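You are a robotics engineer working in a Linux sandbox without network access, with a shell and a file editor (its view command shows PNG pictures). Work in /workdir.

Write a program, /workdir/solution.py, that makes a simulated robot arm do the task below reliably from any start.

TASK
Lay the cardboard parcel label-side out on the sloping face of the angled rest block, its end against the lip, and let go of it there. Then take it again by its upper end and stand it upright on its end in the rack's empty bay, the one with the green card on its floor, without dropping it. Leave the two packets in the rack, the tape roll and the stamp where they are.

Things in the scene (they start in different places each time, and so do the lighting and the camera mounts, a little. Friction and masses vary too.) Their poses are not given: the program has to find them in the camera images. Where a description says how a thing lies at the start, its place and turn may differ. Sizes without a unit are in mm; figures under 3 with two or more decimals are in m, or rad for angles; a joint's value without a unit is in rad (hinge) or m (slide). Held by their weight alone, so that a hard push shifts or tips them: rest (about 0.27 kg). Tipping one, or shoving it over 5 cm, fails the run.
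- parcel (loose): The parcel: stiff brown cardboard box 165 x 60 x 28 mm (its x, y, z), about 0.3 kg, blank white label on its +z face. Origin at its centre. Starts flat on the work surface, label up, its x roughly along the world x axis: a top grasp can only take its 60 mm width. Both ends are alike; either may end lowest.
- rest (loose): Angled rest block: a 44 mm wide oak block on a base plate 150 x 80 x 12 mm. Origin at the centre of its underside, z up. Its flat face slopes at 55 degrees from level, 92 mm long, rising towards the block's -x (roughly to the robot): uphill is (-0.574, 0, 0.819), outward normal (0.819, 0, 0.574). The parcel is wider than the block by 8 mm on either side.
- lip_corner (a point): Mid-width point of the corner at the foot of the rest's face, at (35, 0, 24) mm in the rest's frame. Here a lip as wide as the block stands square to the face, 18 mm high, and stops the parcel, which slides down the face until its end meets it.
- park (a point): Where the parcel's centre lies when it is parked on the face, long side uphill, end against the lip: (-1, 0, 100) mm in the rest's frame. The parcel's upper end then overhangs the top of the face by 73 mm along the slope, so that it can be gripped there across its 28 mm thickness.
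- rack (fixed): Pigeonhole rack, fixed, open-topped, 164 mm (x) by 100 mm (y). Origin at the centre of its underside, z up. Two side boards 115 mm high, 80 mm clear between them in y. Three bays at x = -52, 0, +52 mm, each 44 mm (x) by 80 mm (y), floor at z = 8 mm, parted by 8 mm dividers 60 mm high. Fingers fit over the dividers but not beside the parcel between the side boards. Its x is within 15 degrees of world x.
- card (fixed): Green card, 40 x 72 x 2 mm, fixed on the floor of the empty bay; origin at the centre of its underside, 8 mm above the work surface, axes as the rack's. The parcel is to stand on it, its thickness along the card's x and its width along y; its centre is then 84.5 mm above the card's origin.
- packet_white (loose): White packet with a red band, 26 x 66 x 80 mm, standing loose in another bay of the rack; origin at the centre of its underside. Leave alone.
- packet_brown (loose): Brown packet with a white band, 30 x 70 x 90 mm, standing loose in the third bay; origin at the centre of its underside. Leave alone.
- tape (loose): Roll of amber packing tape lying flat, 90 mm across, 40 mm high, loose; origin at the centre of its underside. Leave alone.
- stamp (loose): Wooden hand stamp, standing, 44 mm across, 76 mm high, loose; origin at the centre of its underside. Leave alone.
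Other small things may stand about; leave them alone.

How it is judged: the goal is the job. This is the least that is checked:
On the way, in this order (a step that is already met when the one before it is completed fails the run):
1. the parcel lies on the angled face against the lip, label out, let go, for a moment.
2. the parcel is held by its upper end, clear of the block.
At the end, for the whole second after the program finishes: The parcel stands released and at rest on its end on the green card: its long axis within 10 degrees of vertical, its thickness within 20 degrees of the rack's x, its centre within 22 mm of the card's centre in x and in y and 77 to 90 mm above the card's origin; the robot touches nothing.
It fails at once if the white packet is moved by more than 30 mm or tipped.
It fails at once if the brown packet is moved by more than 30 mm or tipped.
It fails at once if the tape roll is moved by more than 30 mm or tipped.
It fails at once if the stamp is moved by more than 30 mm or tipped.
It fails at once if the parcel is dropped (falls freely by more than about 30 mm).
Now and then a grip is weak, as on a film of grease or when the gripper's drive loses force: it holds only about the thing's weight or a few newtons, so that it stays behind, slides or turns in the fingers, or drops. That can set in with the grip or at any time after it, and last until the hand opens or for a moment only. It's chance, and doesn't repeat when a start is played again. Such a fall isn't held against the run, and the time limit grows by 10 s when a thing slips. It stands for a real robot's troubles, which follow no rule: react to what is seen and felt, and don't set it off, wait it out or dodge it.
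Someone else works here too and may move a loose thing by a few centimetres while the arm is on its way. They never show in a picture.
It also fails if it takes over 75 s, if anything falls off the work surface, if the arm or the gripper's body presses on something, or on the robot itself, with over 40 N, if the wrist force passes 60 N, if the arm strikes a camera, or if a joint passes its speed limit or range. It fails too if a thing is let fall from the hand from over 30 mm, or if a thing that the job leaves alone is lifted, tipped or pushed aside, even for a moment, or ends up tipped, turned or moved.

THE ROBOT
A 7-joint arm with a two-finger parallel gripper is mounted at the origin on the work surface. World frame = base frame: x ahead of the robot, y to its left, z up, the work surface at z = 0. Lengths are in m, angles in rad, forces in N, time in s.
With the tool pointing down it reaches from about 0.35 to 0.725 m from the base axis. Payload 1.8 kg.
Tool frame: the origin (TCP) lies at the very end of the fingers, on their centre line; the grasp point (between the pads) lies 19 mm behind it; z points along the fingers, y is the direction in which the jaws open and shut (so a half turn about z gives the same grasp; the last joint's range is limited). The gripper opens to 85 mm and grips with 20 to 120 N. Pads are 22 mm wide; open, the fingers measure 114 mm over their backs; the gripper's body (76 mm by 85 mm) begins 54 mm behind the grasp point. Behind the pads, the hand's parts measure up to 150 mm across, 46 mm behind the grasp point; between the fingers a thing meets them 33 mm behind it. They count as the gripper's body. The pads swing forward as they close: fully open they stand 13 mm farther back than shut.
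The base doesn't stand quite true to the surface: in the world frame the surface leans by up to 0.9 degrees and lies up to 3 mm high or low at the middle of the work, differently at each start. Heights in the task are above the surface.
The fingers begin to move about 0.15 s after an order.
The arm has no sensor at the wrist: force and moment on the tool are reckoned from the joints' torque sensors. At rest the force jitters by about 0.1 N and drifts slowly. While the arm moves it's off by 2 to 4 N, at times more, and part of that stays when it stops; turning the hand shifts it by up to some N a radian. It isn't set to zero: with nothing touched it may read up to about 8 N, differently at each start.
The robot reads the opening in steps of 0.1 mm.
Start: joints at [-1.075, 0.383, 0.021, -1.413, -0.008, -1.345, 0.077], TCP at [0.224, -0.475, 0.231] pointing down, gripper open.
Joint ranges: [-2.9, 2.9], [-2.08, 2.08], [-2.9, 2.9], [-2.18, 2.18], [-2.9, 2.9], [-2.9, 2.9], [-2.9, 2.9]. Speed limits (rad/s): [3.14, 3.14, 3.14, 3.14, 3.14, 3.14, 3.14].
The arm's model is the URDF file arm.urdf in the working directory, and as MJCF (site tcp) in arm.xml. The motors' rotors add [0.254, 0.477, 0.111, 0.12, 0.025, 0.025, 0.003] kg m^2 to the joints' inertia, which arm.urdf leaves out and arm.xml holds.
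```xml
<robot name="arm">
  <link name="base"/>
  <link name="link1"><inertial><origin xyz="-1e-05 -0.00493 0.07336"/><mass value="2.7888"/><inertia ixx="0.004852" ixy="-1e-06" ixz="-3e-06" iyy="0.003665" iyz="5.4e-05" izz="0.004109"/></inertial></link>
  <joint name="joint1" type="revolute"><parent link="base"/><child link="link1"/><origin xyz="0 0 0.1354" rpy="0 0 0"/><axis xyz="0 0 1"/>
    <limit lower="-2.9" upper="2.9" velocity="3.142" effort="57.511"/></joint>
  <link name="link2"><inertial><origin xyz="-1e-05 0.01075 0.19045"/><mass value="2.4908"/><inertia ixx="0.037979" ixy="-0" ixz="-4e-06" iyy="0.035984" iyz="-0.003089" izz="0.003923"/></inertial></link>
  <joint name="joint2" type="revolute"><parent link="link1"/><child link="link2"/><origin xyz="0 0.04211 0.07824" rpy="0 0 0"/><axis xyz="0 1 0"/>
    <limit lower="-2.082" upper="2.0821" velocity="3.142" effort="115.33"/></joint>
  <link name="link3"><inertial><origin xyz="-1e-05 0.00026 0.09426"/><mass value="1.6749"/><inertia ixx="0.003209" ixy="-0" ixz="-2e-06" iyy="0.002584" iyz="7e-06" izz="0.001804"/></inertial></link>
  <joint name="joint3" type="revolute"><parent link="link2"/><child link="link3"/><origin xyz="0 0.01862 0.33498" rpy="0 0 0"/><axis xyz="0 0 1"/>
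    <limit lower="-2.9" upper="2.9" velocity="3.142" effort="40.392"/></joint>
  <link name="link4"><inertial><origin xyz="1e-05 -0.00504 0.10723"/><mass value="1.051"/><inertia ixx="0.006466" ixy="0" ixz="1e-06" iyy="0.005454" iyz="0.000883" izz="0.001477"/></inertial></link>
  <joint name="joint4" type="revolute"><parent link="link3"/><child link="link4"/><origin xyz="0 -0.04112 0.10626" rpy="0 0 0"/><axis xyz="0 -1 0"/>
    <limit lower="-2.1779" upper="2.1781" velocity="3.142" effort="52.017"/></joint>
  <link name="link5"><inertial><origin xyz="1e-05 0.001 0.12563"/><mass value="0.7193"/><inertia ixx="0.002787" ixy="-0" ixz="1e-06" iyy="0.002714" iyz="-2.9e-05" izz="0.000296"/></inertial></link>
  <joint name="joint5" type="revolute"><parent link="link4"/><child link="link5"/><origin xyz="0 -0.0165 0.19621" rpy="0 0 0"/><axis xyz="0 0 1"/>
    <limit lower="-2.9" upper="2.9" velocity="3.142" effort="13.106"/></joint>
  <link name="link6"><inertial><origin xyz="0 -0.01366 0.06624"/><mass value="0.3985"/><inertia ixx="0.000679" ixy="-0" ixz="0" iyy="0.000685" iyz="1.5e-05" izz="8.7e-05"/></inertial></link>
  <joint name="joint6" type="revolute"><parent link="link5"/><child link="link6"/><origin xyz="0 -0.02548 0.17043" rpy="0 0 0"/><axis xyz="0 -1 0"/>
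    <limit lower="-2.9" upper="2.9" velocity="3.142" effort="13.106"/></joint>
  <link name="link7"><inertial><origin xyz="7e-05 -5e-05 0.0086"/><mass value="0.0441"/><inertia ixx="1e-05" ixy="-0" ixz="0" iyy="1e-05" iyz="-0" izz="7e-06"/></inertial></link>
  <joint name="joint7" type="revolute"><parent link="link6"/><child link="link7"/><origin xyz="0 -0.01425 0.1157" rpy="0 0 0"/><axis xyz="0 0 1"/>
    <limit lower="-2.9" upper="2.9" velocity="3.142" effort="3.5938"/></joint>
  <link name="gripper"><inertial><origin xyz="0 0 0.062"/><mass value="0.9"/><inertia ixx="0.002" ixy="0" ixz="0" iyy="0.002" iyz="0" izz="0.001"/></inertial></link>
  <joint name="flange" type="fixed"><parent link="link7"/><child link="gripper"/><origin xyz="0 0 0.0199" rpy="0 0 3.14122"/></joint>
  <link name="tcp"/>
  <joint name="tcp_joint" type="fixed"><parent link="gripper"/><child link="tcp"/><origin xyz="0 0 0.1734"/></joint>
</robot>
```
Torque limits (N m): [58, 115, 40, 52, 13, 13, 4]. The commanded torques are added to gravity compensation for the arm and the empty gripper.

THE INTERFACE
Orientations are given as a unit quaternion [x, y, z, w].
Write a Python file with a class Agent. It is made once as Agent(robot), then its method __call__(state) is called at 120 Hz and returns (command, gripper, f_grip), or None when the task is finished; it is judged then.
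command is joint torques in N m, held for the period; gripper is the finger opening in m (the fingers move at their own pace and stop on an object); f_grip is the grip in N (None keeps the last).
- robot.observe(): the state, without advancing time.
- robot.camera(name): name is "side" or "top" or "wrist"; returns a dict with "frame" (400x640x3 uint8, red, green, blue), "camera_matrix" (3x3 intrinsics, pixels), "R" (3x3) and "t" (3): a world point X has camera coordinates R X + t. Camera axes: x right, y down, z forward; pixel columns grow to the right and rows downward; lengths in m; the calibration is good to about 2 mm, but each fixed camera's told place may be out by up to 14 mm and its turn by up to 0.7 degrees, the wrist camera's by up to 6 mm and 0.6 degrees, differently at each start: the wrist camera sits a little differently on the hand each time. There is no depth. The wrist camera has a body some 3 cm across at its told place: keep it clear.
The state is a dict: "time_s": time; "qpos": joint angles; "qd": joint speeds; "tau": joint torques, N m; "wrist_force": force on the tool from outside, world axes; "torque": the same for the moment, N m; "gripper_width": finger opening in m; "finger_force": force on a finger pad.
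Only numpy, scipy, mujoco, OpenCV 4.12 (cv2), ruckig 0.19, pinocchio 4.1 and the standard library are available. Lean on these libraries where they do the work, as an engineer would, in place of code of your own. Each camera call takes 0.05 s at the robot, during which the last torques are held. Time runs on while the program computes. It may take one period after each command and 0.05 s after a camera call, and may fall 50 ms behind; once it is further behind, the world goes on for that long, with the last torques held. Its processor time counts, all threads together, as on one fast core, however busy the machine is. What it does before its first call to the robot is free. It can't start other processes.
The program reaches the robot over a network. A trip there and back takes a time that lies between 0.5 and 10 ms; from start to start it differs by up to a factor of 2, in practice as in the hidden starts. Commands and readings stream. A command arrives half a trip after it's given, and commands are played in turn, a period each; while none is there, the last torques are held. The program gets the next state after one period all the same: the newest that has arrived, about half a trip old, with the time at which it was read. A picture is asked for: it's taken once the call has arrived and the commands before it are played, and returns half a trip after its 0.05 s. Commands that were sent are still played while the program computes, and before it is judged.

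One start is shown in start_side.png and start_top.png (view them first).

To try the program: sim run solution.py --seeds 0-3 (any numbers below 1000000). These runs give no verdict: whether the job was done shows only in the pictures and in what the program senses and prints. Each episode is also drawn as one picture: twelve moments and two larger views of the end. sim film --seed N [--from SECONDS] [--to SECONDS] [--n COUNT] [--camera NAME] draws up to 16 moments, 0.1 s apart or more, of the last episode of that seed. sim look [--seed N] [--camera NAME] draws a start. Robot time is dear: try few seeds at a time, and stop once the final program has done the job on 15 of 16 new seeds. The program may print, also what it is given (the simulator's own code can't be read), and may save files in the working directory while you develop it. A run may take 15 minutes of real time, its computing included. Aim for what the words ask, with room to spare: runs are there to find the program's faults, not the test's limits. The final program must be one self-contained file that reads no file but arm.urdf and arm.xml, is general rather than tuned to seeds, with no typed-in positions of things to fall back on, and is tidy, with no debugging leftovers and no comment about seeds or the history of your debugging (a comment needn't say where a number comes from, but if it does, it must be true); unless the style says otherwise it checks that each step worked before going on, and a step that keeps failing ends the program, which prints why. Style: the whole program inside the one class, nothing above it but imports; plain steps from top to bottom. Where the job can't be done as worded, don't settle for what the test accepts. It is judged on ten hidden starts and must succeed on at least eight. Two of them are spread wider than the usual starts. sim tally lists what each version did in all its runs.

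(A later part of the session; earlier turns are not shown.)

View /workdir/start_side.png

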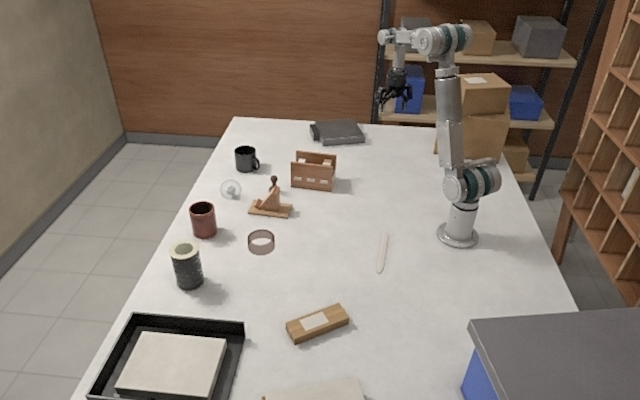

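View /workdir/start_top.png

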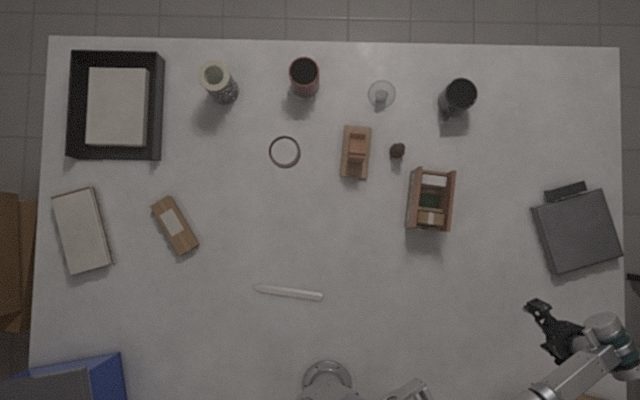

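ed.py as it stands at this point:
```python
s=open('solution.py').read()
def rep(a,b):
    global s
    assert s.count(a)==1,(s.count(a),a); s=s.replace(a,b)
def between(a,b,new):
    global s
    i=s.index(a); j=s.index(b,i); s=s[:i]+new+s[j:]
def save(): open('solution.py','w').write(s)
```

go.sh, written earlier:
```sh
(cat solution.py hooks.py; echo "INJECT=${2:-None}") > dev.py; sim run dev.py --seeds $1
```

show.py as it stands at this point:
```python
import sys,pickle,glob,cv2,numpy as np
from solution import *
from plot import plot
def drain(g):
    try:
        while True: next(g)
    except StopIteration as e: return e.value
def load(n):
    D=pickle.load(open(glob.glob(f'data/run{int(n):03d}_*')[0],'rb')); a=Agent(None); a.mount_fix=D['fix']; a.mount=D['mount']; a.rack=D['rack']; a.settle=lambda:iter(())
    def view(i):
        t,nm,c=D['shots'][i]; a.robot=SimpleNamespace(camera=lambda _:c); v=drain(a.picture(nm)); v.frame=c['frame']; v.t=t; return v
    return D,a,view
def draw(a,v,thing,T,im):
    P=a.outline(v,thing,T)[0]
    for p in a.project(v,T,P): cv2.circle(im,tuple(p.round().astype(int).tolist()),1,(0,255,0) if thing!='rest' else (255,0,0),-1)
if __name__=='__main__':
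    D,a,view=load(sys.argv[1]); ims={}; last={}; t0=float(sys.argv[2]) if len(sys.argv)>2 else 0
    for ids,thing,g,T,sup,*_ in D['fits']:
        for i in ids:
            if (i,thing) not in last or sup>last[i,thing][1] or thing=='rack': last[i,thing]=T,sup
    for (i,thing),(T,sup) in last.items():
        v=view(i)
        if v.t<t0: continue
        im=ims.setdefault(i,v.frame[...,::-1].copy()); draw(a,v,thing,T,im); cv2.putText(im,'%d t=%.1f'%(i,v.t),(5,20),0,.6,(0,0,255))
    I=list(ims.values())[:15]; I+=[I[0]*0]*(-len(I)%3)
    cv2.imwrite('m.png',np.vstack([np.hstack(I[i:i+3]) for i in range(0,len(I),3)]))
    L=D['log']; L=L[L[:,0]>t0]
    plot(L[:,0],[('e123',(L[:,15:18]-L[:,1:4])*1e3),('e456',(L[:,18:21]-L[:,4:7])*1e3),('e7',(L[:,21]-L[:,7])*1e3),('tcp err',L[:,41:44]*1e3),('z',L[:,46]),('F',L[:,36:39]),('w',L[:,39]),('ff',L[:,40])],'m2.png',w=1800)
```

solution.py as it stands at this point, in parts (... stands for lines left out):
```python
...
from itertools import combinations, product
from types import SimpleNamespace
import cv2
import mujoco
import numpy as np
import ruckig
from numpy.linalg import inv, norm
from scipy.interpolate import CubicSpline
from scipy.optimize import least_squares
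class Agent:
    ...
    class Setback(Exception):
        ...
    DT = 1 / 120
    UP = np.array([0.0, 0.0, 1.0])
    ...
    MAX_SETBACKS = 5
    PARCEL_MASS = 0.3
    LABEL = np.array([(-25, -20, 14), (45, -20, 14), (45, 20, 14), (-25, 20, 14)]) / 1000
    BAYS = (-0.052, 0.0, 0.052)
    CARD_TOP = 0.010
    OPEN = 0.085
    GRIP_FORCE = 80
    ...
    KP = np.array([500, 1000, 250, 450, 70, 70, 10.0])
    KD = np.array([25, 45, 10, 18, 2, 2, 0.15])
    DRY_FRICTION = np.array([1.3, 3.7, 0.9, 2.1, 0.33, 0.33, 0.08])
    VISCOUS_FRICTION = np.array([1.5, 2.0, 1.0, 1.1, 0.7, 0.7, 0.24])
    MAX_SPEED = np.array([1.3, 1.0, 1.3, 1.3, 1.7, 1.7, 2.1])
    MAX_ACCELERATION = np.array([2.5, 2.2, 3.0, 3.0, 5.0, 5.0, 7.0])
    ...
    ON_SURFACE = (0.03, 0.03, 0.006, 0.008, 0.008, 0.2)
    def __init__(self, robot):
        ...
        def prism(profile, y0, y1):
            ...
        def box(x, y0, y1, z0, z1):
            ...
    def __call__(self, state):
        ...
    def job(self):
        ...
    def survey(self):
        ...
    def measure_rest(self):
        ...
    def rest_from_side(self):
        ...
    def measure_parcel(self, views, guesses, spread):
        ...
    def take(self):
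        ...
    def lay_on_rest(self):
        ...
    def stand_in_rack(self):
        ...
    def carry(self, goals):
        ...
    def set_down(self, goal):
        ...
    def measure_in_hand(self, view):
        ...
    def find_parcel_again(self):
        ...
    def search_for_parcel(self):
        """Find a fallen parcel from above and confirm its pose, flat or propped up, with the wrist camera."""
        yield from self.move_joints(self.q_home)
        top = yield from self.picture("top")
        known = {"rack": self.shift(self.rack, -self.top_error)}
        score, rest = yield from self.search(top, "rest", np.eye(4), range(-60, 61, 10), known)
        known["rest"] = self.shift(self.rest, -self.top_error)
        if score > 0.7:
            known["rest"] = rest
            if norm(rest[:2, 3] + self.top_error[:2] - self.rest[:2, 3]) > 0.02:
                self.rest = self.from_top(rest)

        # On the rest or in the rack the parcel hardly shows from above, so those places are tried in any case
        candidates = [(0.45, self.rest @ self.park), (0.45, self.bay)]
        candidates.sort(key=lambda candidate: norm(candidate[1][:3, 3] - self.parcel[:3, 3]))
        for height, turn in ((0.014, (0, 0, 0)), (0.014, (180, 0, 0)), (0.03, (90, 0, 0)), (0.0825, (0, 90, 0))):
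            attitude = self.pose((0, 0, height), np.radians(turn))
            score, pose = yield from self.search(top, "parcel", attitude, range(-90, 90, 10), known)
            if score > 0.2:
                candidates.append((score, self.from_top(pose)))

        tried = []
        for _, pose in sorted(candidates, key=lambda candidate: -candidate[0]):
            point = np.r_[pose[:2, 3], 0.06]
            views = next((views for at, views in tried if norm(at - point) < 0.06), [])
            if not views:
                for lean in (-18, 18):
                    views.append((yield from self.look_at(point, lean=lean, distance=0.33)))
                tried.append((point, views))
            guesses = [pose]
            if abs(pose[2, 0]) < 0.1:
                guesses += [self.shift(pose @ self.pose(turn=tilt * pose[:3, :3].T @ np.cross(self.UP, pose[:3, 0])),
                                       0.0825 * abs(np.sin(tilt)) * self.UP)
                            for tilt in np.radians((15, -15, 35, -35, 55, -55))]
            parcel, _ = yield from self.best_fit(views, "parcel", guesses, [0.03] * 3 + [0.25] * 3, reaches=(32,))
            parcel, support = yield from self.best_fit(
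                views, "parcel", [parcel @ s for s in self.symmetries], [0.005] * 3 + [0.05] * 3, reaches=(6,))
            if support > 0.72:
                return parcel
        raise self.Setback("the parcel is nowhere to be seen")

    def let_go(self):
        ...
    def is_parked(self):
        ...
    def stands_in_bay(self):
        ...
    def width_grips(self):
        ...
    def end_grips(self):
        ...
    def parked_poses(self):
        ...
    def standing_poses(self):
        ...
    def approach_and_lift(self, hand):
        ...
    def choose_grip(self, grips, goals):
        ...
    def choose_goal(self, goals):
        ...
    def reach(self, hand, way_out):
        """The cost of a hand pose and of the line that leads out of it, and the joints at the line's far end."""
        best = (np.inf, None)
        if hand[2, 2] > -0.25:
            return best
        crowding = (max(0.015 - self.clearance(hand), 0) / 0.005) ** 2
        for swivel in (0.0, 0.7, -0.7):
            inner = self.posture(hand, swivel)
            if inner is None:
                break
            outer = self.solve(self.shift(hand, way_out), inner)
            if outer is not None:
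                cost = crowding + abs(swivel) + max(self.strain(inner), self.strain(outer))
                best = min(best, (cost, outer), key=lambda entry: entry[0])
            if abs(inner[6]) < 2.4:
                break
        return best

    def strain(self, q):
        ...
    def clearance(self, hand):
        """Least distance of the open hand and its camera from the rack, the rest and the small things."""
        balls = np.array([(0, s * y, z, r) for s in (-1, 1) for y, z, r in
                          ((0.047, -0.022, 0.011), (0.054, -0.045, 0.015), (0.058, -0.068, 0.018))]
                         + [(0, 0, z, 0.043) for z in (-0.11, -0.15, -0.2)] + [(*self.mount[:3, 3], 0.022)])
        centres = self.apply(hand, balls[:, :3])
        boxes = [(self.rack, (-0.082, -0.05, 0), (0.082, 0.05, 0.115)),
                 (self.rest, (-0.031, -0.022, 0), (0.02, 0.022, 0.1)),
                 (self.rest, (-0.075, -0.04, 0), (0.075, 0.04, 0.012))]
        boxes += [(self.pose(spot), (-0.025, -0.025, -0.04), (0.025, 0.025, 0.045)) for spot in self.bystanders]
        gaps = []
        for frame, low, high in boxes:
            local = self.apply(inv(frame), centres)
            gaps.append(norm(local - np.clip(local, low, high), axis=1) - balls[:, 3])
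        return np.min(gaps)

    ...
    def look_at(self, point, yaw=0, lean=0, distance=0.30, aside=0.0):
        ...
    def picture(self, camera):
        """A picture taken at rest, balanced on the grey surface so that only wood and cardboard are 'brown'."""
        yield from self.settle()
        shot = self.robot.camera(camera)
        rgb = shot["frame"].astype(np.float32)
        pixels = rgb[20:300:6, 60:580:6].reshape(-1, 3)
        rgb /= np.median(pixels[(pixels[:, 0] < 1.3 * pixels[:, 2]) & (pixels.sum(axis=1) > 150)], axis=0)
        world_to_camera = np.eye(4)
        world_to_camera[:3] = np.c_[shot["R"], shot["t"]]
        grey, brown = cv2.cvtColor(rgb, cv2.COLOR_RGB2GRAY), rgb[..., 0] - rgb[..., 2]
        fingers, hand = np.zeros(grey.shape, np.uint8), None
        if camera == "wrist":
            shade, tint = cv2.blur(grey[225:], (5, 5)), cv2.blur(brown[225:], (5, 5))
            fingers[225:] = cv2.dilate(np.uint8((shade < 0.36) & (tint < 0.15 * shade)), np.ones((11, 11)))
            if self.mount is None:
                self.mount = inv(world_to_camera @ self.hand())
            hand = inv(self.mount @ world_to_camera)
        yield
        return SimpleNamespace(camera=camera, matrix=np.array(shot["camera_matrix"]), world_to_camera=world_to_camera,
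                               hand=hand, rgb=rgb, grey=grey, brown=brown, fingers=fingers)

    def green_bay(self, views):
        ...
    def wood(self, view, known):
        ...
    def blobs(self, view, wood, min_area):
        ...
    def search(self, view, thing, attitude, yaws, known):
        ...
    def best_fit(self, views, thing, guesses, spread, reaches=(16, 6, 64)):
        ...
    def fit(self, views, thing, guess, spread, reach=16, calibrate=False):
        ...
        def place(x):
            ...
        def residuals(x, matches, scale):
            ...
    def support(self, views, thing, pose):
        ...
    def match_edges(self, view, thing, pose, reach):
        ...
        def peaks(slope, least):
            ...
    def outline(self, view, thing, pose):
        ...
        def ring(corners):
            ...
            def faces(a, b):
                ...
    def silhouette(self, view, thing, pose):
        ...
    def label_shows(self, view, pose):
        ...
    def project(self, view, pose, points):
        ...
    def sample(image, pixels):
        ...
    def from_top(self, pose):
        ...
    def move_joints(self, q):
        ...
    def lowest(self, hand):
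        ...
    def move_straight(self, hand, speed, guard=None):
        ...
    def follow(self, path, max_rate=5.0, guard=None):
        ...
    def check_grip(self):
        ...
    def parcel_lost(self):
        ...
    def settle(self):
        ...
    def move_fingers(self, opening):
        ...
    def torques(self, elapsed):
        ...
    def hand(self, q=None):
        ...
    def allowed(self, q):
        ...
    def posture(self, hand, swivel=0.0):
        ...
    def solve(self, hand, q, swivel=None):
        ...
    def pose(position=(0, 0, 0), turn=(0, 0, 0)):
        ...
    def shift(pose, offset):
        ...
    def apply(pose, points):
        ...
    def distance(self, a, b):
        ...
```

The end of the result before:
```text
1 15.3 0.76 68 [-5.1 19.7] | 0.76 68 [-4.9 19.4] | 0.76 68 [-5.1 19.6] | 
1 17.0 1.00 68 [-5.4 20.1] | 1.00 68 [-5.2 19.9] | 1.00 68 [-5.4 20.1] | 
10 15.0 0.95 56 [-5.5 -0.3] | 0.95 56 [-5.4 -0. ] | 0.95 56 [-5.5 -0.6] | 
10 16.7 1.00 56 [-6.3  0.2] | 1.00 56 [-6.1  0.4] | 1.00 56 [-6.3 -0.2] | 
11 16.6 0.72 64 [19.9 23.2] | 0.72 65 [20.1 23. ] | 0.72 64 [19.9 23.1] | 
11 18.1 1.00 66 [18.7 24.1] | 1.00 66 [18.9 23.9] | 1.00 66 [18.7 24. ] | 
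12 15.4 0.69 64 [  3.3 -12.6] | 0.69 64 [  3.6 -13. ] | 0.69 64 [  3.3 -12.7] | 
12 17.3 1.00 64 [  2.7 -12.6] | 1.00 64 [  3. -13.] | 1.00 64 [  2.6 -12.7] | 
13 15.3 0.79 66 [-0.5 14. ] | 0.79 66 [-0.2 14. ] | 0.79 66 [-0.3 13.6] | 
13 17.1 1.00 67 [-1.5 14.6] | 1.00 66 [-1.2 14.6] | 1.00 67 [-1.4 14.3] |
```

```bash
cd /workdir; sh go.sh 5-8; sh go.sh 9-10 "(1,2.0,0.45,0.02)"; sh go.sh 11-12 "(2,2.6,0.45,0.02)"
```

```text
seed 5: stopped at 17.35 s: the program stopped with an error, or used up its computing time (17.35 s, 0.59 s of it while the program computed)
  peaks (forces smoothed over 0.04 s; joint_speed as a share of its limit): {'wrist_N': 7.15, 'joint_speed': 0.68}
  printed:
    Traceback (most recent call last):
      File "/workdir/dev.py", line 912, in __call__
        try: r=super().__call__(st)
               ~~~~~~~~~~~~~~~~^^^^
      File "/workdir/dev.py", line 91, in __call__
        next(self.steps)
        ~~~~^^^^^^^^^^^^
      File "/workdir/dev.py", line 112, in job
        yield from self.lay_on_rest()
      File "/workdir/dev.py", line 217, in lay_on_rest
        before, support_before = yield from self.rest_from_side()
                                 ^^^^^^^^^^^^^^^^^^^^^^^^^^^^^^^^
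      File "/workdir/dev.py", line 169, in rest_from_side
        return (yield from self.fit([view], "rest", self.rest, (0.03, 0.03, 1e-4, 1e-4, 1e-4, 0.02)))
                ^^^^^^^^^^^^^^^^^^^^^^^^^^^^^^^^^^^^^^^^^^^^^^^^^^^^^^^^^^^^^^^^^^^^^^^^^^^^^^^^^^^^
      File "/workdir/dev.py", line 942, in fit
        T,sup=yield from super().fit(views,thing,guess,spread,reach,calibrate)
              ^^^^^^^^^^^^^^^^^^^^^^^^^^^^^^^^^^^^^^^^^^^^^^^^^^^^^^^^^^^^^^^^
      File "/workdir/dev.py", line 609, in fit
        return pose, self.support(views, thing, pose)
                     ~~~~~~~~~~~~^^^^^^^^^^^^^^^^^^^^
      File "/workdir/dev.py", line 617, in support
        held = None if self.in_hand is None else view.hand @ self.in_hand
                                                 ~~~~~~~~~~^~~~~~~~~~~~~~
    ValueError: matmul: Input operand 0 does not have enough dimensions (has 0, gufunc core with signature (n?,k),(k,m?)->(n?,m?) requires 1)
    data/run16491_.pk
    6.3 rack  16 sup 0.87 [470.5 296.9   1.1] d [-4.1  0.9  2.9] [0.3 0.2 0. ] [ 1.6 -2.8  3.2] [0.  0.2 0.1] [   2.1   -5.8 1000. ]
    8.5 best rest sup 1.00 [504.1 -24.3  -0.9] up [-0.   0.1 10. ] d [ 4.6 -3.8 -0.9]
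    10.3 best parcel sup 1.00 [ 497.4 -334.3   10. ] up [-0.  0. 10.] d [ 8.4 -8.  -4. ]
    10.3 grip dir [ 4.2 -0.  -9.1] q [-0.5  0.4 -0.  -1.8 -0.  -0.5  0.1]
seed 6: stopped at 17.49 s: the program stopped with an error, or used up its computing time (17.49 s, 0.47 s of it while the program computed)
  peaks (forces smoothed over 0.04 s; joint_speed as a share of its limit): {'wrist_N': 5.39, 'joint_speed': 0.68}
  printed:
    Traceback (most recent call last):
      File "/workdir/dev.py", line 912, in __call__
        try: r=super().__call__(st)
               ~~~~~~~~~~~~~~~~^^^^
      File "/workdir/dev.py", line 91, in __call__
        next(self.steps)
        ~~~~^^^^^^^^^^^^
      File "/workdir/dev.py", line 112, in job
        yield from self.lay_on_rest()
      File "/workdir/dev.py", line 217, in lay_on_rest
        before, support_before = yield from self.rest_from_side()
                                 ^^^^^^^^^^^^^^^^^^^^^^^^^^^^^^^^
      File "/workdir/dev.py", line 169, in rest_from_side
        return (yield from self.fit([view], "rest", self.rest, (0.03, 0.03, 1e-4, 1e-4, 1e-4, 0.02)))
                ^^^^^^^^^^^^^^^^^^^^^^^^^^^^^^^^^^^^^^^^^^^^^^^^^^^^^^^^^^^^^^^^^^^^^^^^^^^^^^^^^^^^
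      File "/workdir/dev.py", line 942, in fit
        T,sup=yield from super().fit(views,thing,guess,spread,reach,calibrate)
              ^^^^^^^^^^^^^^^^^^^^^^^^^^^^^^^^^^^^^^^^^^^^^^^^^^^^^^^^^^^^^^^^
      File "/workdir/dev.py", line 609, in fit
        return pose, self.support(views, thing, pose)
                     ~~~~~~~~~~~~^^^^^^^^^^^^^^^^^^^^
      File "/workdir/dev.py", line 617, in support
        held = None if self.in_hand is None else view.hand @ self.in_hand
                                                 ~~~~~~~~~~^~~~~~~~~~~~~~
    ValueError: matmul: Input operand 0 does not have enough dimensions (has 0, gufunc core with signature (n?,k),(k,m?)->(n?,m?) requires 1)
    data/run16495_.pk
    6.2 rack  16 sup 0.96 [446.3 276.4   3.8] d [ 0.7  2.6 -2. ] [ 0.2  0.3 -0.1] [ 1.6  1.8 -1.5] [-0.1 -0.1 -0. ] [   7.6   -4.3 1000. ]
    9.7 best parcel sup 1.00 [ 573.6 -387.8   16.1] up [-0.   0.1 10. ] d [-5.4  4.5  2.1]
    9.7 grip dir [ 4.2 -0.  -9.1] q [-0.8  0.8  0.1 -1.   0.4 -1.3 -1.6]
seed 7: stopped at 16.01 s: the program stopped with an error, or used up its computing time (16.01 s, 0.44 s of it while the program computed)
  peaks (forces smoothed over 0.04 s; joint_speed as a share of its limit): {'wrist_N': 4.34, 'joint_speed': 0.68}
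  printed:
    Traceback (most recent call last):
      File "/workdir/dev.py", line 912, in __call__
        try: r=super().__call__(st)
               ~~~~~~~~~~~~~~~~^^^^
      File "/workdir/dev.py", line 91, in __call__
        next(self.steps)
        ~~~~^^^^^^^^^^^^
      File "/workdir/dev.py", line 112, in job
        yield from self.lay_on_rest()
      File "/workdir/dev.py", line 217, in lay_on_rest
        before, support_before = yield from self.rest_from_side()
                                 ^^^^^^^^^^^^^^^^^^^^^^^^^^^^^^^^
      File "/workdir/dev.py", line 169, in rest_from_side
        return (yield from self.fit([view], "rest", self.rest, (0.03, 0.03, 1e-4, 1e-4, 1e-4, 0.02)))
                ^^^^^^^^^^^^^^^^^^^^^^^^^^^^^^^^^^^^^^^^^^^^^^^^^^^^^^^^^^^^^^^^^^^^^^^^^^^^^^^^^^^^
      File "/workdir/dev.py", line 942, in fit
        T,sup=yield from super().fit(views,thing,guess,spread,reach,calibrate)
              ^^^^^^^^^^^^^^^^^^^^^^^^^^^^^^^^^^^^^^^^^^^^^^^^^^^^^^^^^^^^^^^^
      File "/workdir/dev.py", line 609, in fit
        return pose, self.support(views, thing, pose)
                     ~~~~~~~~~~~~^^^^^^^^^^^^^^^^^^^^
      File "/workdir/dev.py", line 617, in support
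        held = None if self.in_hand is None else view.hand @ self.in_hand
                                                 ~~~~~~~~~~^~~~~~~~~~~~~~
    ValueError: matmul: Input operand 0 does not have enough dimensions (has 0, gufunc core with signature (n?,k),(k,m?)->(n?,m?) requires 1)
    data/run16497_.pk
    5.5 rack  16 sup 0.93 [ 550.2 -283.4   -1.8] d [ 1.1 -1.7  1.2] [ 0.3  0.  -0. ] [-0.7  1.2  1.9] [-0.1 -0.1 -0. ] [   1.6   -4.2 1000. ]
    8.4 best parcel sup 1.00 [381.8 424.6  20.7] up [-0.  0. 10.] d [4.2 3.7 6.7]
    8.4 grip dir [ 4.2 -0.  -9.1] q [ 1.1  0.5 -0.1 -1.7 -0.5 -0.8  1.5]
seed 8: stopped at 20.26 s: the program stopped with an error, or used up its computing time (20.26 s, 0.6 s of it while the program computed)
  peaks (forces smoothed over 0.04 s; joint_speed as a share of its limit): {'wrist_N': 5.21, 'joint_speed': 0.69}; upsets: ['parcel was moved 16 mm at 10.0 s']
  printed:
    Traceback (most recent call last):
      File "/workdir/dev.py", line 912, in __call__
        try: r=super().__call__(st)
               ~~~~~~~~~~~~~~~~^^^^
      File "/workdir/dev.py", line 91, in __call__
        next(self.steps)
        ~~~~^^^^^^^^^^^^
      File "/workdir/dev.py", line 112, in job
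        yield from self.lay_on_rest()
      File "/workdir/dev.py", line 217, in lay_on_rest
        before, support_before = yield from self.rest_from_side()
                                 ^^^^^^^^^^^^^^^^^^^^^^^^^^^^^^^^
      File "/workdir/dev.py", line 169, in rest_from_side
        return (yield from self.fit([view], "rest", self.rest, (0.03, 0.03, 1e-4, 1e-4, 1e-4, 0.02)))
                ^^^^^^^^^^^^^^^^^^^^^^^^^^^^^^^^^^^^^^^^^^^^^^^^^^^^^^^^^^^^^^^^^^^^^^^^^^^^^^^^^^^^
      File "/workdir/dev.py", line 942, in fit
        T,sup=yield from super().fit(views,thing,guess,spread,reach,calibrate)
              ^^^^^^^^^^^^^^^^^^^^^^^^^^^^^^^^^^^^^^^^^^^^^^^^^^^^^^^^^^^^^^^^
      File "/workdir/dev.py", line 609, in fit
        return pose, self.support(views, thing, pose)
                     ~~~~~~~~~~~~^^^^^^^^^^^^^^^^^^^^
      File "/workdir/dev.py", line 617, in support
        held = None if self.in_hand is None else view.hand @ self.in_hand
                                                 ~~~~~~~~~~^~~~~~~~~~~~~~
    ValueError: matmul: Input operand 0 does not have enough dimensions (has 0, gufunc core with signature (n?,k),(k,m?)->(n?,m?) requires 1)
    data/run16496_.pk
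    7.0 rack  16 sup 0.84 [365.1 418.8  -0.4] d [2.7 1.6 0.4] [-0.2 -0.1  0.1] [-1.3  2.5  1.5] [-0.1  0.1  0.1] [  -1.1    4.4 1000. ]
    9.3 best rest sup 1.00 [650.6 -61.9   0.7] up [ 0. -0. 10.] d [5.7 3.4 0.7]
    11.0 best parcel sup 1.00 [ 426.3 -250.3   16.2] up [ 0. -0. 10.] d [14.3 14.7  2.2]
    11.3 grip dir [-6.4  0.  -7.7] q [-0.   1.  -0.7 -1.   0.2 -1.8  2.4]
seed 5 drawn, picture: /workdir/pics/film_10_5.png
seed 6 drawn, picture: /workdir/pics/film_10_6.png
seed 7 drawn, picture: /workdir/pics/film_10_7.png
seed 8 drawn, picture: /workdir/pics/film_10_8.png
4 run
seed 9: stopped at 35.24 s: the program stopped with an error, or used up its computing time (35.24 s, 0.17 s of it while the program computed)
  peaks (forces smoothed over 0.04 s; joint_speed as a share of its limit): {'wrist_N': 5.53, 'joint_speed': 0.69}; upsets: ['parcel was moved 22 mm at 8.6 s']
  printed:
    Traceback (most recent call last):
      File "/workdir/dev.py", line 912, in __call__
        try: r=super().__call__(st)
               ~~~~~~~~~~~~~~~~^^^^
      File "/workdir/dev.py", line 91, in __call__
        next(self.steps)
        ~~~~^^^^^^^^^^^^
      File "/workdir/dev.py", line 112, in job
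        yield from self.lay_on_rest()
      File "/workdir/dev.py", line 217, in lay_on_rest
        before, support_before = yield from self.rest_from_side()
                                 ^^^^^^^^^^^^^^^^^^^^^^^^^^^^^^^^
      File "/workdir/dev.py", line 169, in rest_from_side
        return (yield from self.fit([view], "rest", self.rest, (0.03, 0.03, 1e-4, 1e-4, 1e-4, 0.02)))
                ^^^^^^^^^^^^^^^^^^^^^^^^^^^^^^^^^^^^^^^^^^^^^^^^^^^^^^^^^^^^^^^^^^^^^^^^^^^^^^^^^^^^
      File "/workdir/dev.py", line 942, in fit
        T,sup=yield from super().fit(views,thing,guess,spread,reach,calibrate)
              ^^^^^^^^^^^^^^^^^^^^^^^^^^^^^^^^^^^^^^^^^^^^^^^^^^^^^^^^^^^^^^^^
      File "/workdir/dev.py", line 609, in fit
        return pose, self.support(views, thing, pose)
                     ~~~~~~~~~~~~^^^^^^^^^^^^^^^^^^^^
      File "/workdir/dev.py", line 617, in support
        held = None if self.in_hand is None else view.hand @ self.in_hand
                                                 ~~~~~~~~~~^~~~~~~~~~~~~~
    ValueError: matmul: Input operand 0 does not have enough dimensions (has 0, gufunc core with signature (n?,k),(k,m?)->(n?,m?) requires 1)
    data/run20756_.pk
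    5.9 rack  16 sup 0.96 [526.3 292.7  -2.6] d [-1.   2.6 -0.6] [-0.1  0.3 -0.1] [2.2 1.  0. ] [0.1 0.1 0. ] [   6.     3.1 1000. ]
    9.7 best parcel sup 1.00 [ 336.9 -358.4   18.7] up [-0.  -0.1 10. ] d [-11.1  -7.3   4.7]
    9.9 grip dir [-5.7  0.  -8.2] q [-0.4  1.  -0.7 -1.   0.3 -1.8  2.7]
    17.4 s: the parcel slipped out of the fingers; trying again.
    18.5 best parcel sup 0.00 [ 338.1 -358.8   17.9] up [ 0.  -0.1 10. ] d [0. 0. 0.]
    25.5 grip dir [ 9.4 -3.4 -0. ] q [-0.9  0.6  0.1 -1.8  1.2 -1.3 -2.4]
    34.9 best rest sup 0.94 [ 646.9 -111.1    0.5] up [-0. -0. 10.] d [7.9 3.1 0. ]
seed 10: stopped at 31.90 s: the program stopped with an error, or used up its computing time (31.9 s, 0.22 s of it while the program computed)
  peaks (forces smoothed over 0.04 s; joint_speed as a share of its limit): {'wrist_N': 6.62, 'joint_speed': 0.68}
  printed:
    Traceback (most recent call last):
      File "/workdir/dev.py", line 912, in __call__
        try: r=super().__call__(st)
               ~~~~~~~~~~~~~~~~^^^^
      File "/workdir/dev.py", line 91, in __call__
        next(self.steps)
        ~~~~^^^^^^^^^^^^
      File "/workdir/dev.py", line 112, in job
        yield from self.lay_on_rest()
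      File "/workdir/dev.py", line 217, in lay_on_rest
        before, support_before = yield from self.rest_from_side()
                                 ^^^^^^^^^^^^^^^^^^^^^^^^^^^^^^^^
      File "/workdir/dev.py", line 169, in rest_from_side
        return (yield from self.fit([view], "rest", self.rest, (0.03, 0.03, 1e-4, 1e-4, 1e-4, 0.02)))
                ^^^^^^^^^^^^^^^^^^^^^^^^^^^^^^^^^^^^^^^^^^^^^^^^^^^^^^^^^^^^^^^^^^^^^^^^^^^^^^^^^^^^
      File "/workdir/dev.py", line 942, in fit
        T,sup=yield from super().fit(views,thing,guess,spread,reach,calibrate)
              ^^^^^^^^^^^^^^^^^^^^^^^^^^^^^^^^^^^^^^^^^^^^^^^^^^^^^^^^^^^^^^^^
      File "/workdir/dev.py", line 609, in fit
        return pose, self.support(views, thing, pose)
                     ~~~~~~~~~~~~^^^^^^^^^^^^^^^^^^^^
      File "/workdir/dev.py", line 617, in support
        held = None if self.in_hand is None else view.hand @ self.in_hand
                                                 ~~~~~~~~~~^~~~~~~~~~~~~~
    ValueError: matmul: Input operand 0 does not have enough dimensions (has 0, gufunc core with signature (n?,k),(k,m?)->(n?,m?) requires 1)
    data/run20757_.pk
    5.4 rack  16 sup 0.86 [ 407.4 -376.7   -1.3] d [-0.8 -5.9  2.8] [0.3 0.2 0.1] [-3.4  3.1  3.9] [-0.2 -0.2 -0.1] [   4.7   -3.4 1000. ]
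    8.2 grip dir [-5.   0.  -8.7] q [ 0.4  0.5  0.  -1.5  0.3 -1.5 -2.5]
    16.2 s: the parcel slipped out of the fingers; trying again.
    17.3 best parcel sup 0.19 [366.4 245.5  17.4] up [-0.  0. 10.] d [ 2.4  8.9 -0.1]
    24.1 best parcel sup 0.32 [474.9 261.   77.1] up [-9.2 -0.8  3.9] d [-13.1  -2.6  -5.4]
    24.2 best parcel sup 0.39 [472.3 261.6  77. ] up [-9.2  1.1 -3.9] d [-2.6  0.5 -0.1]
    24.7 best parcel sup 0.70 [478.  222.9  16.3] up [ 0.2 -0.  10. ] d [-2.2  3.6  2.3]
    24.9 grip dir [-5.   0.  -8.7] q [ 0.2  0.4  0.  -1.7  0.6 -0.9 -1.5]
seed 9 drawn, picture: /workdir/pics/film_12_9.png
seed 10 drawn, picture: /workdir/pics/film_12_10.png
2 run
seed 11: stopped at 18.27 s: the program stopped with an error, or used up its computing time (18.27 s, 0.42 s of it while the program computed)
  peaks (forces smoothed over 0.04 s; joint_speed as a share of its limit): {'wrist_N': 5.22, 'joint_speed': 0.67}
  printed:
    Traceback (most recent call last):
      File "/workdir/dev.py", line 912, in __call__
        try: r=super().__call__(st)
               ~~~~~~~~~~~~~~~~^^^^
      File "/workdir/dev.py", line 91, in __call__
        next(self.steps)
        ~~~~^^^^^^^^^^^^
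      File "/workdir/dev.py", line 112, in job
        yield from self.lay_on_rest()
      File "/workdir/dev.py", line 217, in lay_on_rest
        before, support_before = yield from self.rest_from_side()
                                 ^^^^^^^^^^^^^^^^^^^^^^^^^^^^^^^^
      File "/workdir/dev.py", line 169, in rest_from_side
        return (yield from self.fit([view], "rest", self.rest, (0.03, 0.03, 1e-4, 1e-4, 1e-4, 0.02)))
                ^^^^^^^^^^^^^^^^^^^^^^^^^^^^^^^^^^^^^^^^^^^^^^^^^^^^^^^^^^^^^^^^^^^^^^^^^^^^^^^^^^^^
      File "/workdir/dev.py", line 942, in fit
        T,sup=yield from super().fit(views,thing,guess,spread,reach,calibrate)
              ^^^^^^^^^^^^^^^^^^^^^^^^^^^^^^^^^^^^^^^^^^^^^^^^^^^^^^^^^^^^^^^^
      File "/workdir/dev.py", line 609, in fit
        return pose, self.support(views, thing, pose)
                     ~~~~~~~~~~~~^^^^^^^^^^^^^^^^^^^^
      File "/workdir/dev.py", line 617, in support
        held = None if self.in_hand is None else view.hand @ self.in_hand
                                                 ~~~~~~~~~~^~~~~~~~~~~~~~
    ValueError: matmul: Input operand 0 does not have enough dimensions (has 0, gufunc core with signature (n?,k),(k,m?)->(n?,m?) requires 1)
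    data/run23448_.pk
    7.0 rack  16 sup 0.95 [391.9 329.2  -6.2] d [1.4 6.7 1.8] [-0.2 -0.2  0.1] [2.1 4.9 4.1] [-0.2  0.3  0.1] [  -3.6    2.7 1000. ]
    10.6 grip dir [ 4.2 -0.  -9.1] q [-0.8  0.6  0.1 -1.4  0.4 -0.9 -1.2]
seed 12: stopped at 17.77 s: the program stopped with an error, or used up its computing time (17.77 s, 0.31 s of it while the program computed)
  peaks (forces smoothed over 0.04 s; joint_speed as a share of its limit): {'wrist_N': 6.84, 'joint_speed': 0.69}
  printed:
    Traceback (most recent call last):
      File "/workdir/dev.py", line 912, in __call__
        try: r=super().__call__(st)
               ~~~~~~~~~~~~~~~~^^^^
      File "/workdir/dev.py", line 91, in __call__
        next(self.steps)
        ~~~~^^^^^^^^^^^^
      File "/workdir/dev.py", line 112, in job
        yield from self.lay_on_rest()
      File "/workdir/dev.py", line 217, in lay_on_rest
        before, support_before = yield from self.rest_from_side()
                                 ^^^^^^^^^^^^^^^^^^^^^^^^^^^^^^^^
      File "/workdir/dev.py", line 169, in rest_from_side
        return (yield from self.fit([view], "rest", self.rest, (0.03, 0.03, 1e-4, 1e-4, 1e-4, 0.02)))
                ^^^^^^^^^^^^^^^^^^^^^^^^^^^^^^^^^^^^^^^^^^^^^^^^^^^^^^^^^^^^^^^^^^^^^^^^^^^^^^^^^^^^
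      File "/workdir/dev.py", line 942, in fit
        T,sup=yield from super().fit(views,thing,guess,spread,reach,calibrate)
              ^^^^^^^^^^^^^^^^^^^^^^^^^^^^^^^^^^^^^^^^^^^^^^^^^^^^^^^^^^^^^^^^
      File "/workdir/dev.py", line 609, in fit
        return pose, self.support(views, thing, pose)
                     ~~~~~~~~~~~~^^^^^^^^^^^^^^^^^^^^
      File "/workdir/dev.py", line 617, in support
        held = None if self.in_hand is None else view.hand @ self.in_hand
                                                 ~~~~~~~~~~^~~~~~~~~~~~~~
    ValueError: matmul: Input operand 0 does not have enough dimensions (has 0, gufunc core with signature (n?,k),(k,m?)->(n?,m?) requires 1)
    data/run23450_.pk
    5.6 rack  16 sup 0.96 [ 431.2 -376.1    3.7] d [-0.5 -1.  -1.5] [-0.2 -0.4 -0.1] [-0.6  0.3 -1.3] [ 0.1 -0.  -0. ] [  -7.     5.8 1000. ]
    7.5 best rest sup 1.00 [626.9  81.9   2.9] up [ 0.1 -0.  10. ] d [-4.6  5.5  2.9]
    9.1 best parcel sup 1.00 [353.  325.7  13.7] up [ 0.1 -0.1 10. ] d [-6.   3.6 -0.3]
    9.4 grip dir [-5.7  0.  -8.2] q [ 0.6  0.7  0.  -1.3  0.3 -1.7 -2.6]
seed 11 drawn, picture: /workdir/pics/film_14_11.png
seed 12 drawn, picture: /workdir/pics/film_14_12.png
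2 run
```

```bash
cd /workdir; python3 - <<'E'
from ed import *
rep("fingers, hand = np.zeros(grey.shape, np.uint8), None","fingers, hand = np.zeros(grey.shape, np.uint8), self.hand()")
save()
E
wc -l solution.py
cat > t10.py <<'E'
from show import *
np.set_printoptions(precision=2,suppress=True,linewidth=200)
out=[]
for n in map(int,sys.argv[1:]):
    D,a,view=load(n); tops=[i for i,s in enumerate(D['shots']) if s[1]=='top']
    for k in tops[1:]:
        v=view(k); v0=view(tops[0]); known={}
        known['rack']=drain(a.search(v0,'rack',np.eye(4),range(-20,21,10),{}))[1]; sc,known['rest']=drain(a.search(v,'rest',np.eye(4),range(-60,61,10),known)); print(n,'rest',sc)
        for h,t in ((0.014, (0, 0, 0)), (0.014, (180, 0, 0)), (0.03, (90, 0, 0)), (0.0825, (0, 90, 0))):
            sc,T=drain(a.search(v,'parcel',a.pose((0,0,h),np.radians(t)),range(-90,90,10),known)); print('  ',t,'%.2f'%sc,None if T is None else T[:3,3])
        out+=[v.frame[...,::-1]]+[view(min(k+j,len(D['shots'])-1)).frame[...,::-1] for j in (1,2)]
cv2.imwrite('m.png',np.vstack([np.hstack(out[i:i+3]) for i in range(0,len(out),3)]))
E
sed -i 's/a.settle=lambda:iter(())/a.settle=lambda:iter(()); a.state=dict(qpos=np.zeros(7))/' show.py; python3 t10.py 20756 20757
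```

View /workdir/m.png

View /workdir/pics/film_12_9.png

```text
900 solution.py
20756 rest 0.8003636598587036
   (0, 0, 0) 0.34 [ 0.55 -0.07  0.01]
   (180, 0, 0) 0.50 [ 0.55 -0.08  0.01]
   (90, 0, 0) 0.74 [ 0.55 -0.08  0.03]
   (0, 90, 0) 0.60 [ 0.52 -0.11  0.08]
20757 rest 0.9202350974082947
   (0, 0, 0) 0.71 [0.48 0.22 0.01]
   (180, 0, 0) 0.63 [0.48 0.22 0.01]
   (90, 0, 0) 0.45 [0.5  0.22 0.03]
   (0, 90, 0) 0.77 [0.49 0.27 0.08]
```

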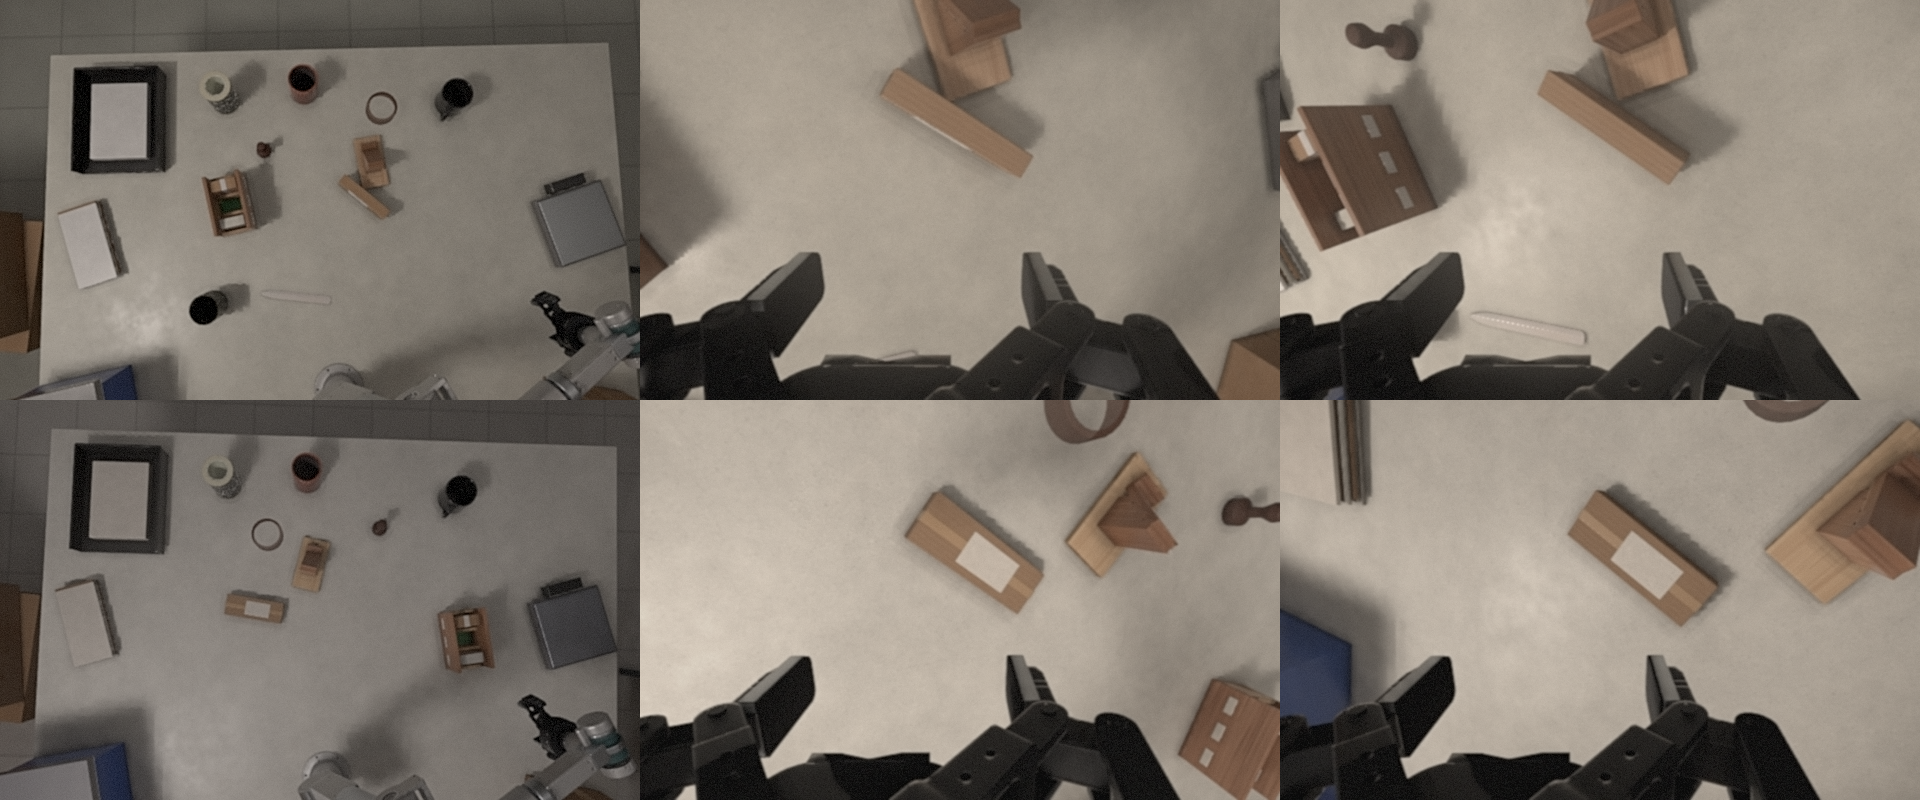

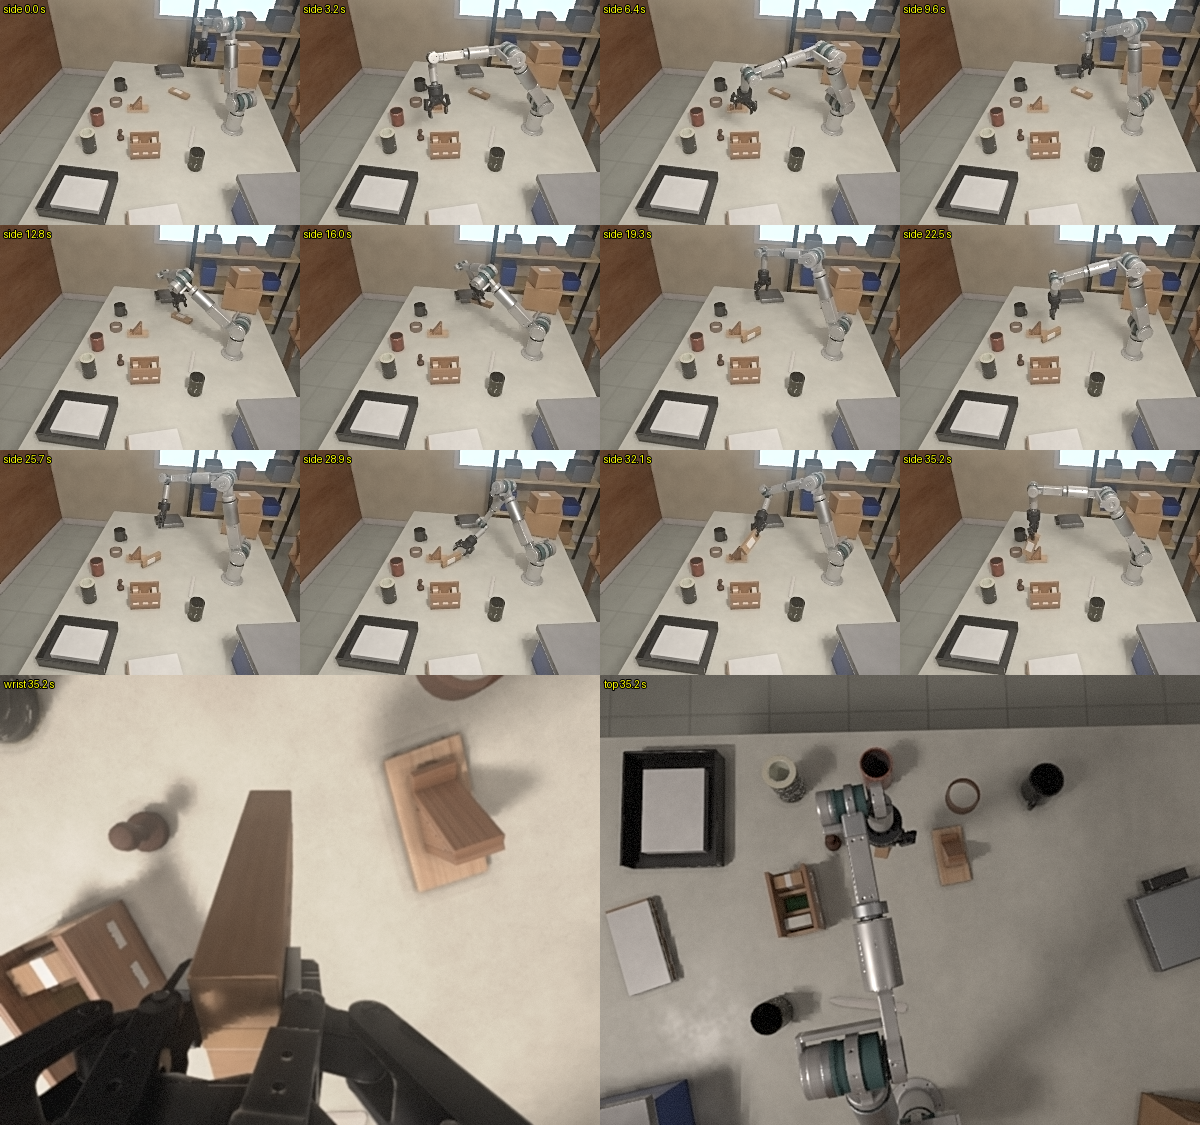

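```bash
cd /workdir; python3 - <<'E'
from ed import *
rep("        gaps = []\n","        body = slice(6, None)\n        gaps = [np.min(centres[body, 2] - balls[body, 3]) - 0.02]\n")
rep('''            gaps.append(norm(local - np.clip(local, low, high), axis=1) - balls[:, 3])
        return np.min(gaps)''','''            gaps.append(np.min(norm(local - np.clip(local, low, high), axis=1) - balls[:, 3]))
        return min(gaps)''')
rep("from the rack, the rest and the small things.","from the rack, the rest, the small things and the surface.")
rep('''        if hand[2, 2] > -0.25:
            return best
        crowding = (max(0.015 - self.clearance(hand), 0) / 0.005) ** 2
''','''        if hand[2, 2] > -0.25:
            return best
        crowding = (max(0.012 - self.clearance(hand), 0) / 0.004) ** 2
''')
rep('''        for height, turn in ((0.014, (0, 0, 0)), (0.014, (180, 0, 0)), (0.03, (90, 0, 0)), (0.0825, (0, 90, 0))):
''','''        for height, turn, weight in ((0.014, (0, 0, 0), 1), (0.014, (0, 0, 180), 1), (0.014, (180, 0, 0), 1),
                                     (0.03, (90, 0, 0), 1), (0.0825, (0, 90, 0), 0.8)):
''')
rep("candidates.append((score, self","candidates.append((weight * score, self")
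rep("body = slice(6, None)\n        gaps = [np.min(centres[body, 2] - balls[body, 3]) - 0.02]","gaps = [np.min(centres[len(fingers):, 2] - balls[len(fingers):, 3]) - 0.01]")
between("        balls = np.array([(0, s * y","        centres =",'''        fingers = [(0, side * y, z, radius) for side in (-1, 1) for y, z, radius in
                   ((0.047, -0.022, 0.011), (0.054, -0.045, 0.015), (0.058, -0.068, 0.018))]
        body = [(0, 0, z, 0.043) for z in (-0.11, -0.15, -0.2)] + [(*self.mount[:3, 3], 0.022)]
        balls = np.array(fingers + body)
''')
save()
E
sh go.sh 5-8
```

```text
seed 5: ran (39.14 s, 0.12 s of it while the program computed)
  peaks (forces smoothed over 0.04 s; joint_speed as a share of its limit): {'wrist_N': 7.23, 'joint_speed': 0.69}
  printed:
    data/run25723_.pk
    6.0 rack  16 sup 0.88 [470.4 296.9   1.2] d [-4.2  0.8  3. ] [0.2 0.2 0. ] [ 1.6 -2.8  3.3] [0.  0.2 0.2] [   2.5   -5.5 1000. ]
    9.9 best parcel sup 1.00 [ 497.4 -334.2   10.1] up [-0.  0. 10.] d [ 8.6 -7.5 -3.9]
    10.0 grip dir [ 4.2 -0.  -9.1] q [-0.5  0.4 -0.  -1.8 -0.  -0.5  0.1]
    23.1 grip dir [5.  8.7 0. ] q [-0.7  0.3  0.  -2.   1.1 -1.5  0.1]
    36.0 touch 5 at [1.5 0.5 6.9]
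    Done: the parcel stands on the green card.
    final [-1.3 -1.8  0.1]
seed 6: ran (45.23 s, 0.06 s of it while the program computed)
  peaks (forces smoothed over 0.04 s; joint_speed as a share of its limit): {'wrist_N': 5.41, 'joint_speed': 0.67}
  printed:
    data/run25725_.pk
    5.8 rack  16 sup 0.96 [446.3 276.4   3.8] d [ 0.7  2.6 -2. ] [ 0.2  0.3 -0.1] [ 1.6  1.7 -1.6] [-0.1 -0.1 -0. ] [   7.3   -4.2 1000. ]
    9.3 best parcel sup 1.00 [ 573.6 -387.8   16. ] up [-0.   0.1 10. ] d [-5.8  4.   2. ]
    9.3 grip dir [ 4.2 -0.  -9.1] q [-0.8  0.8  0.1 -1.   0.4 -1.3 -1.6]
    14.6 s: the parcel slipped out of the fingers; trying again.
    15.7 grip dir [ 4.2 -0.  -9.1] q [-0.8  0.8  0.1 -1.   0.4 -1.3 -1.6]
    23.0 in-hand moved 4.2
    29.9 grip dir [ 5.  -8.7  0. ] q [ 1.   0.4 -0.  -2.  -0.7 -1.7  0.1]
    38.5 best parcel sup 0.70 [396.9 281.4 233.1] up [-10.   -0.   -0.1] d [0.8 1.8 0.6]
    41.9 touch 5 at [ 0.6 -0.7  7. ]
    Done: the parcel stands on the green card.
    final [-1.2  1.5  1.4]
seed 7: ran (37.89 s, 1.03 s of it while the program computed)
  peaks (forces smoothed over 0.04 s; joint_speed as a share of its limit): {'wrist_N': 4.51, 'joint_speed': 0.68}
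  printed:
    data/run25727_.pk
    5.4 rack  16 sup 0.92 [ 550.3 -283.5   -1.8] d [ 1.1 -1.8  1.1] [0.2 0.  0. ] [-0.7  1.1  1.9] [-0.1 -0.1 -0. ] [   1.    -3.8 1000. ]
    6.8 best rest sup 1.00 [455.3  33.6   2.1] up [-0.  0. 10.] d [3.1 5.4 2.1]
    8.3 best parcel sup 1.00 [381.8 424.6  20.7] up [-0.  0. 10.] d [4.1 4.  6.7]
    8.3 grip dir [ 4.2 -0.  -9.1] q [ 1.1  0.5 -0.1 -1.7 -0.5 -0.8  1.5]
    22.0 grip dir [ 6.4 -7.7  0. ] q [ 0.9  0.3 -0.  -2.1 -0.8 -1.6  0.1]
    30.6 in-hand moved 4.4
    33.9 touch 5 at [ 1.1 -2.1 10.7]
    Done: the parcel stands on the green card.
    final [ 1.1  0.5 -0.8]
seed 8: ran (41.91 s, 0.26 s of it while the program computed)
  peaks (forces smoothed over 0.04 s; joint_speed as a share of its limit): {'wrist_N': 5.4, 'joint_speed': 0.69}; upsets: ['parcel was moved 16 mm at 9.5 s']
  printed:
    data/run25732_.pk
    6.4 rack  16 sup 0.83 [365.1 418.9  -0.3] d [2.8 1.7 0.4] [-0.2 -0.2  0.1] [-1.3  2.5  1.7] [-0.1  0.1  0.1] [  -1.4    4.6 1000. ]
    8.8 best rest sup 1.00 [650.6 -61.9   0.9] up [ 0. -0. 10.] d [5.6 3.5 0.9]
    10.4 best parcel sup 1.00 [ 426.4 -250.3   16.3] up [ 0. -0. 10.] d [14.4 14.6  2.3]
    10.7 grip dir [-6.4  0.  -7.7] q [-0.   1.  -0.7 -1.   0.2 -1.8  2.4]
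    25.6 grip dir [-10.   0.   0.] q [-0.2  0.1  0.  -1.8  0.4 -0.6  1. ]
    38.6 touch 5 at [0.2 0.1 7.7]
    40.6 best parcel sup 0.85 [367.6 421.   91.2] up [10.   0.1  0. ] d [ 2.6  1.7 -0.9]
    Done: the parcel stands on the green card.
    final [0.9 1.9 2.5]
seed 5 drawn, picture: /workdir/pics/film_18_5.png
seed 6 drawn, picture: /workdir/pics/film_18_6.png
seed 7 drawn, picture: /workdir/pics/film_18_7.png
seed 8 drawn, picture: /workdir/pics/film_18_8.png
4 run
```

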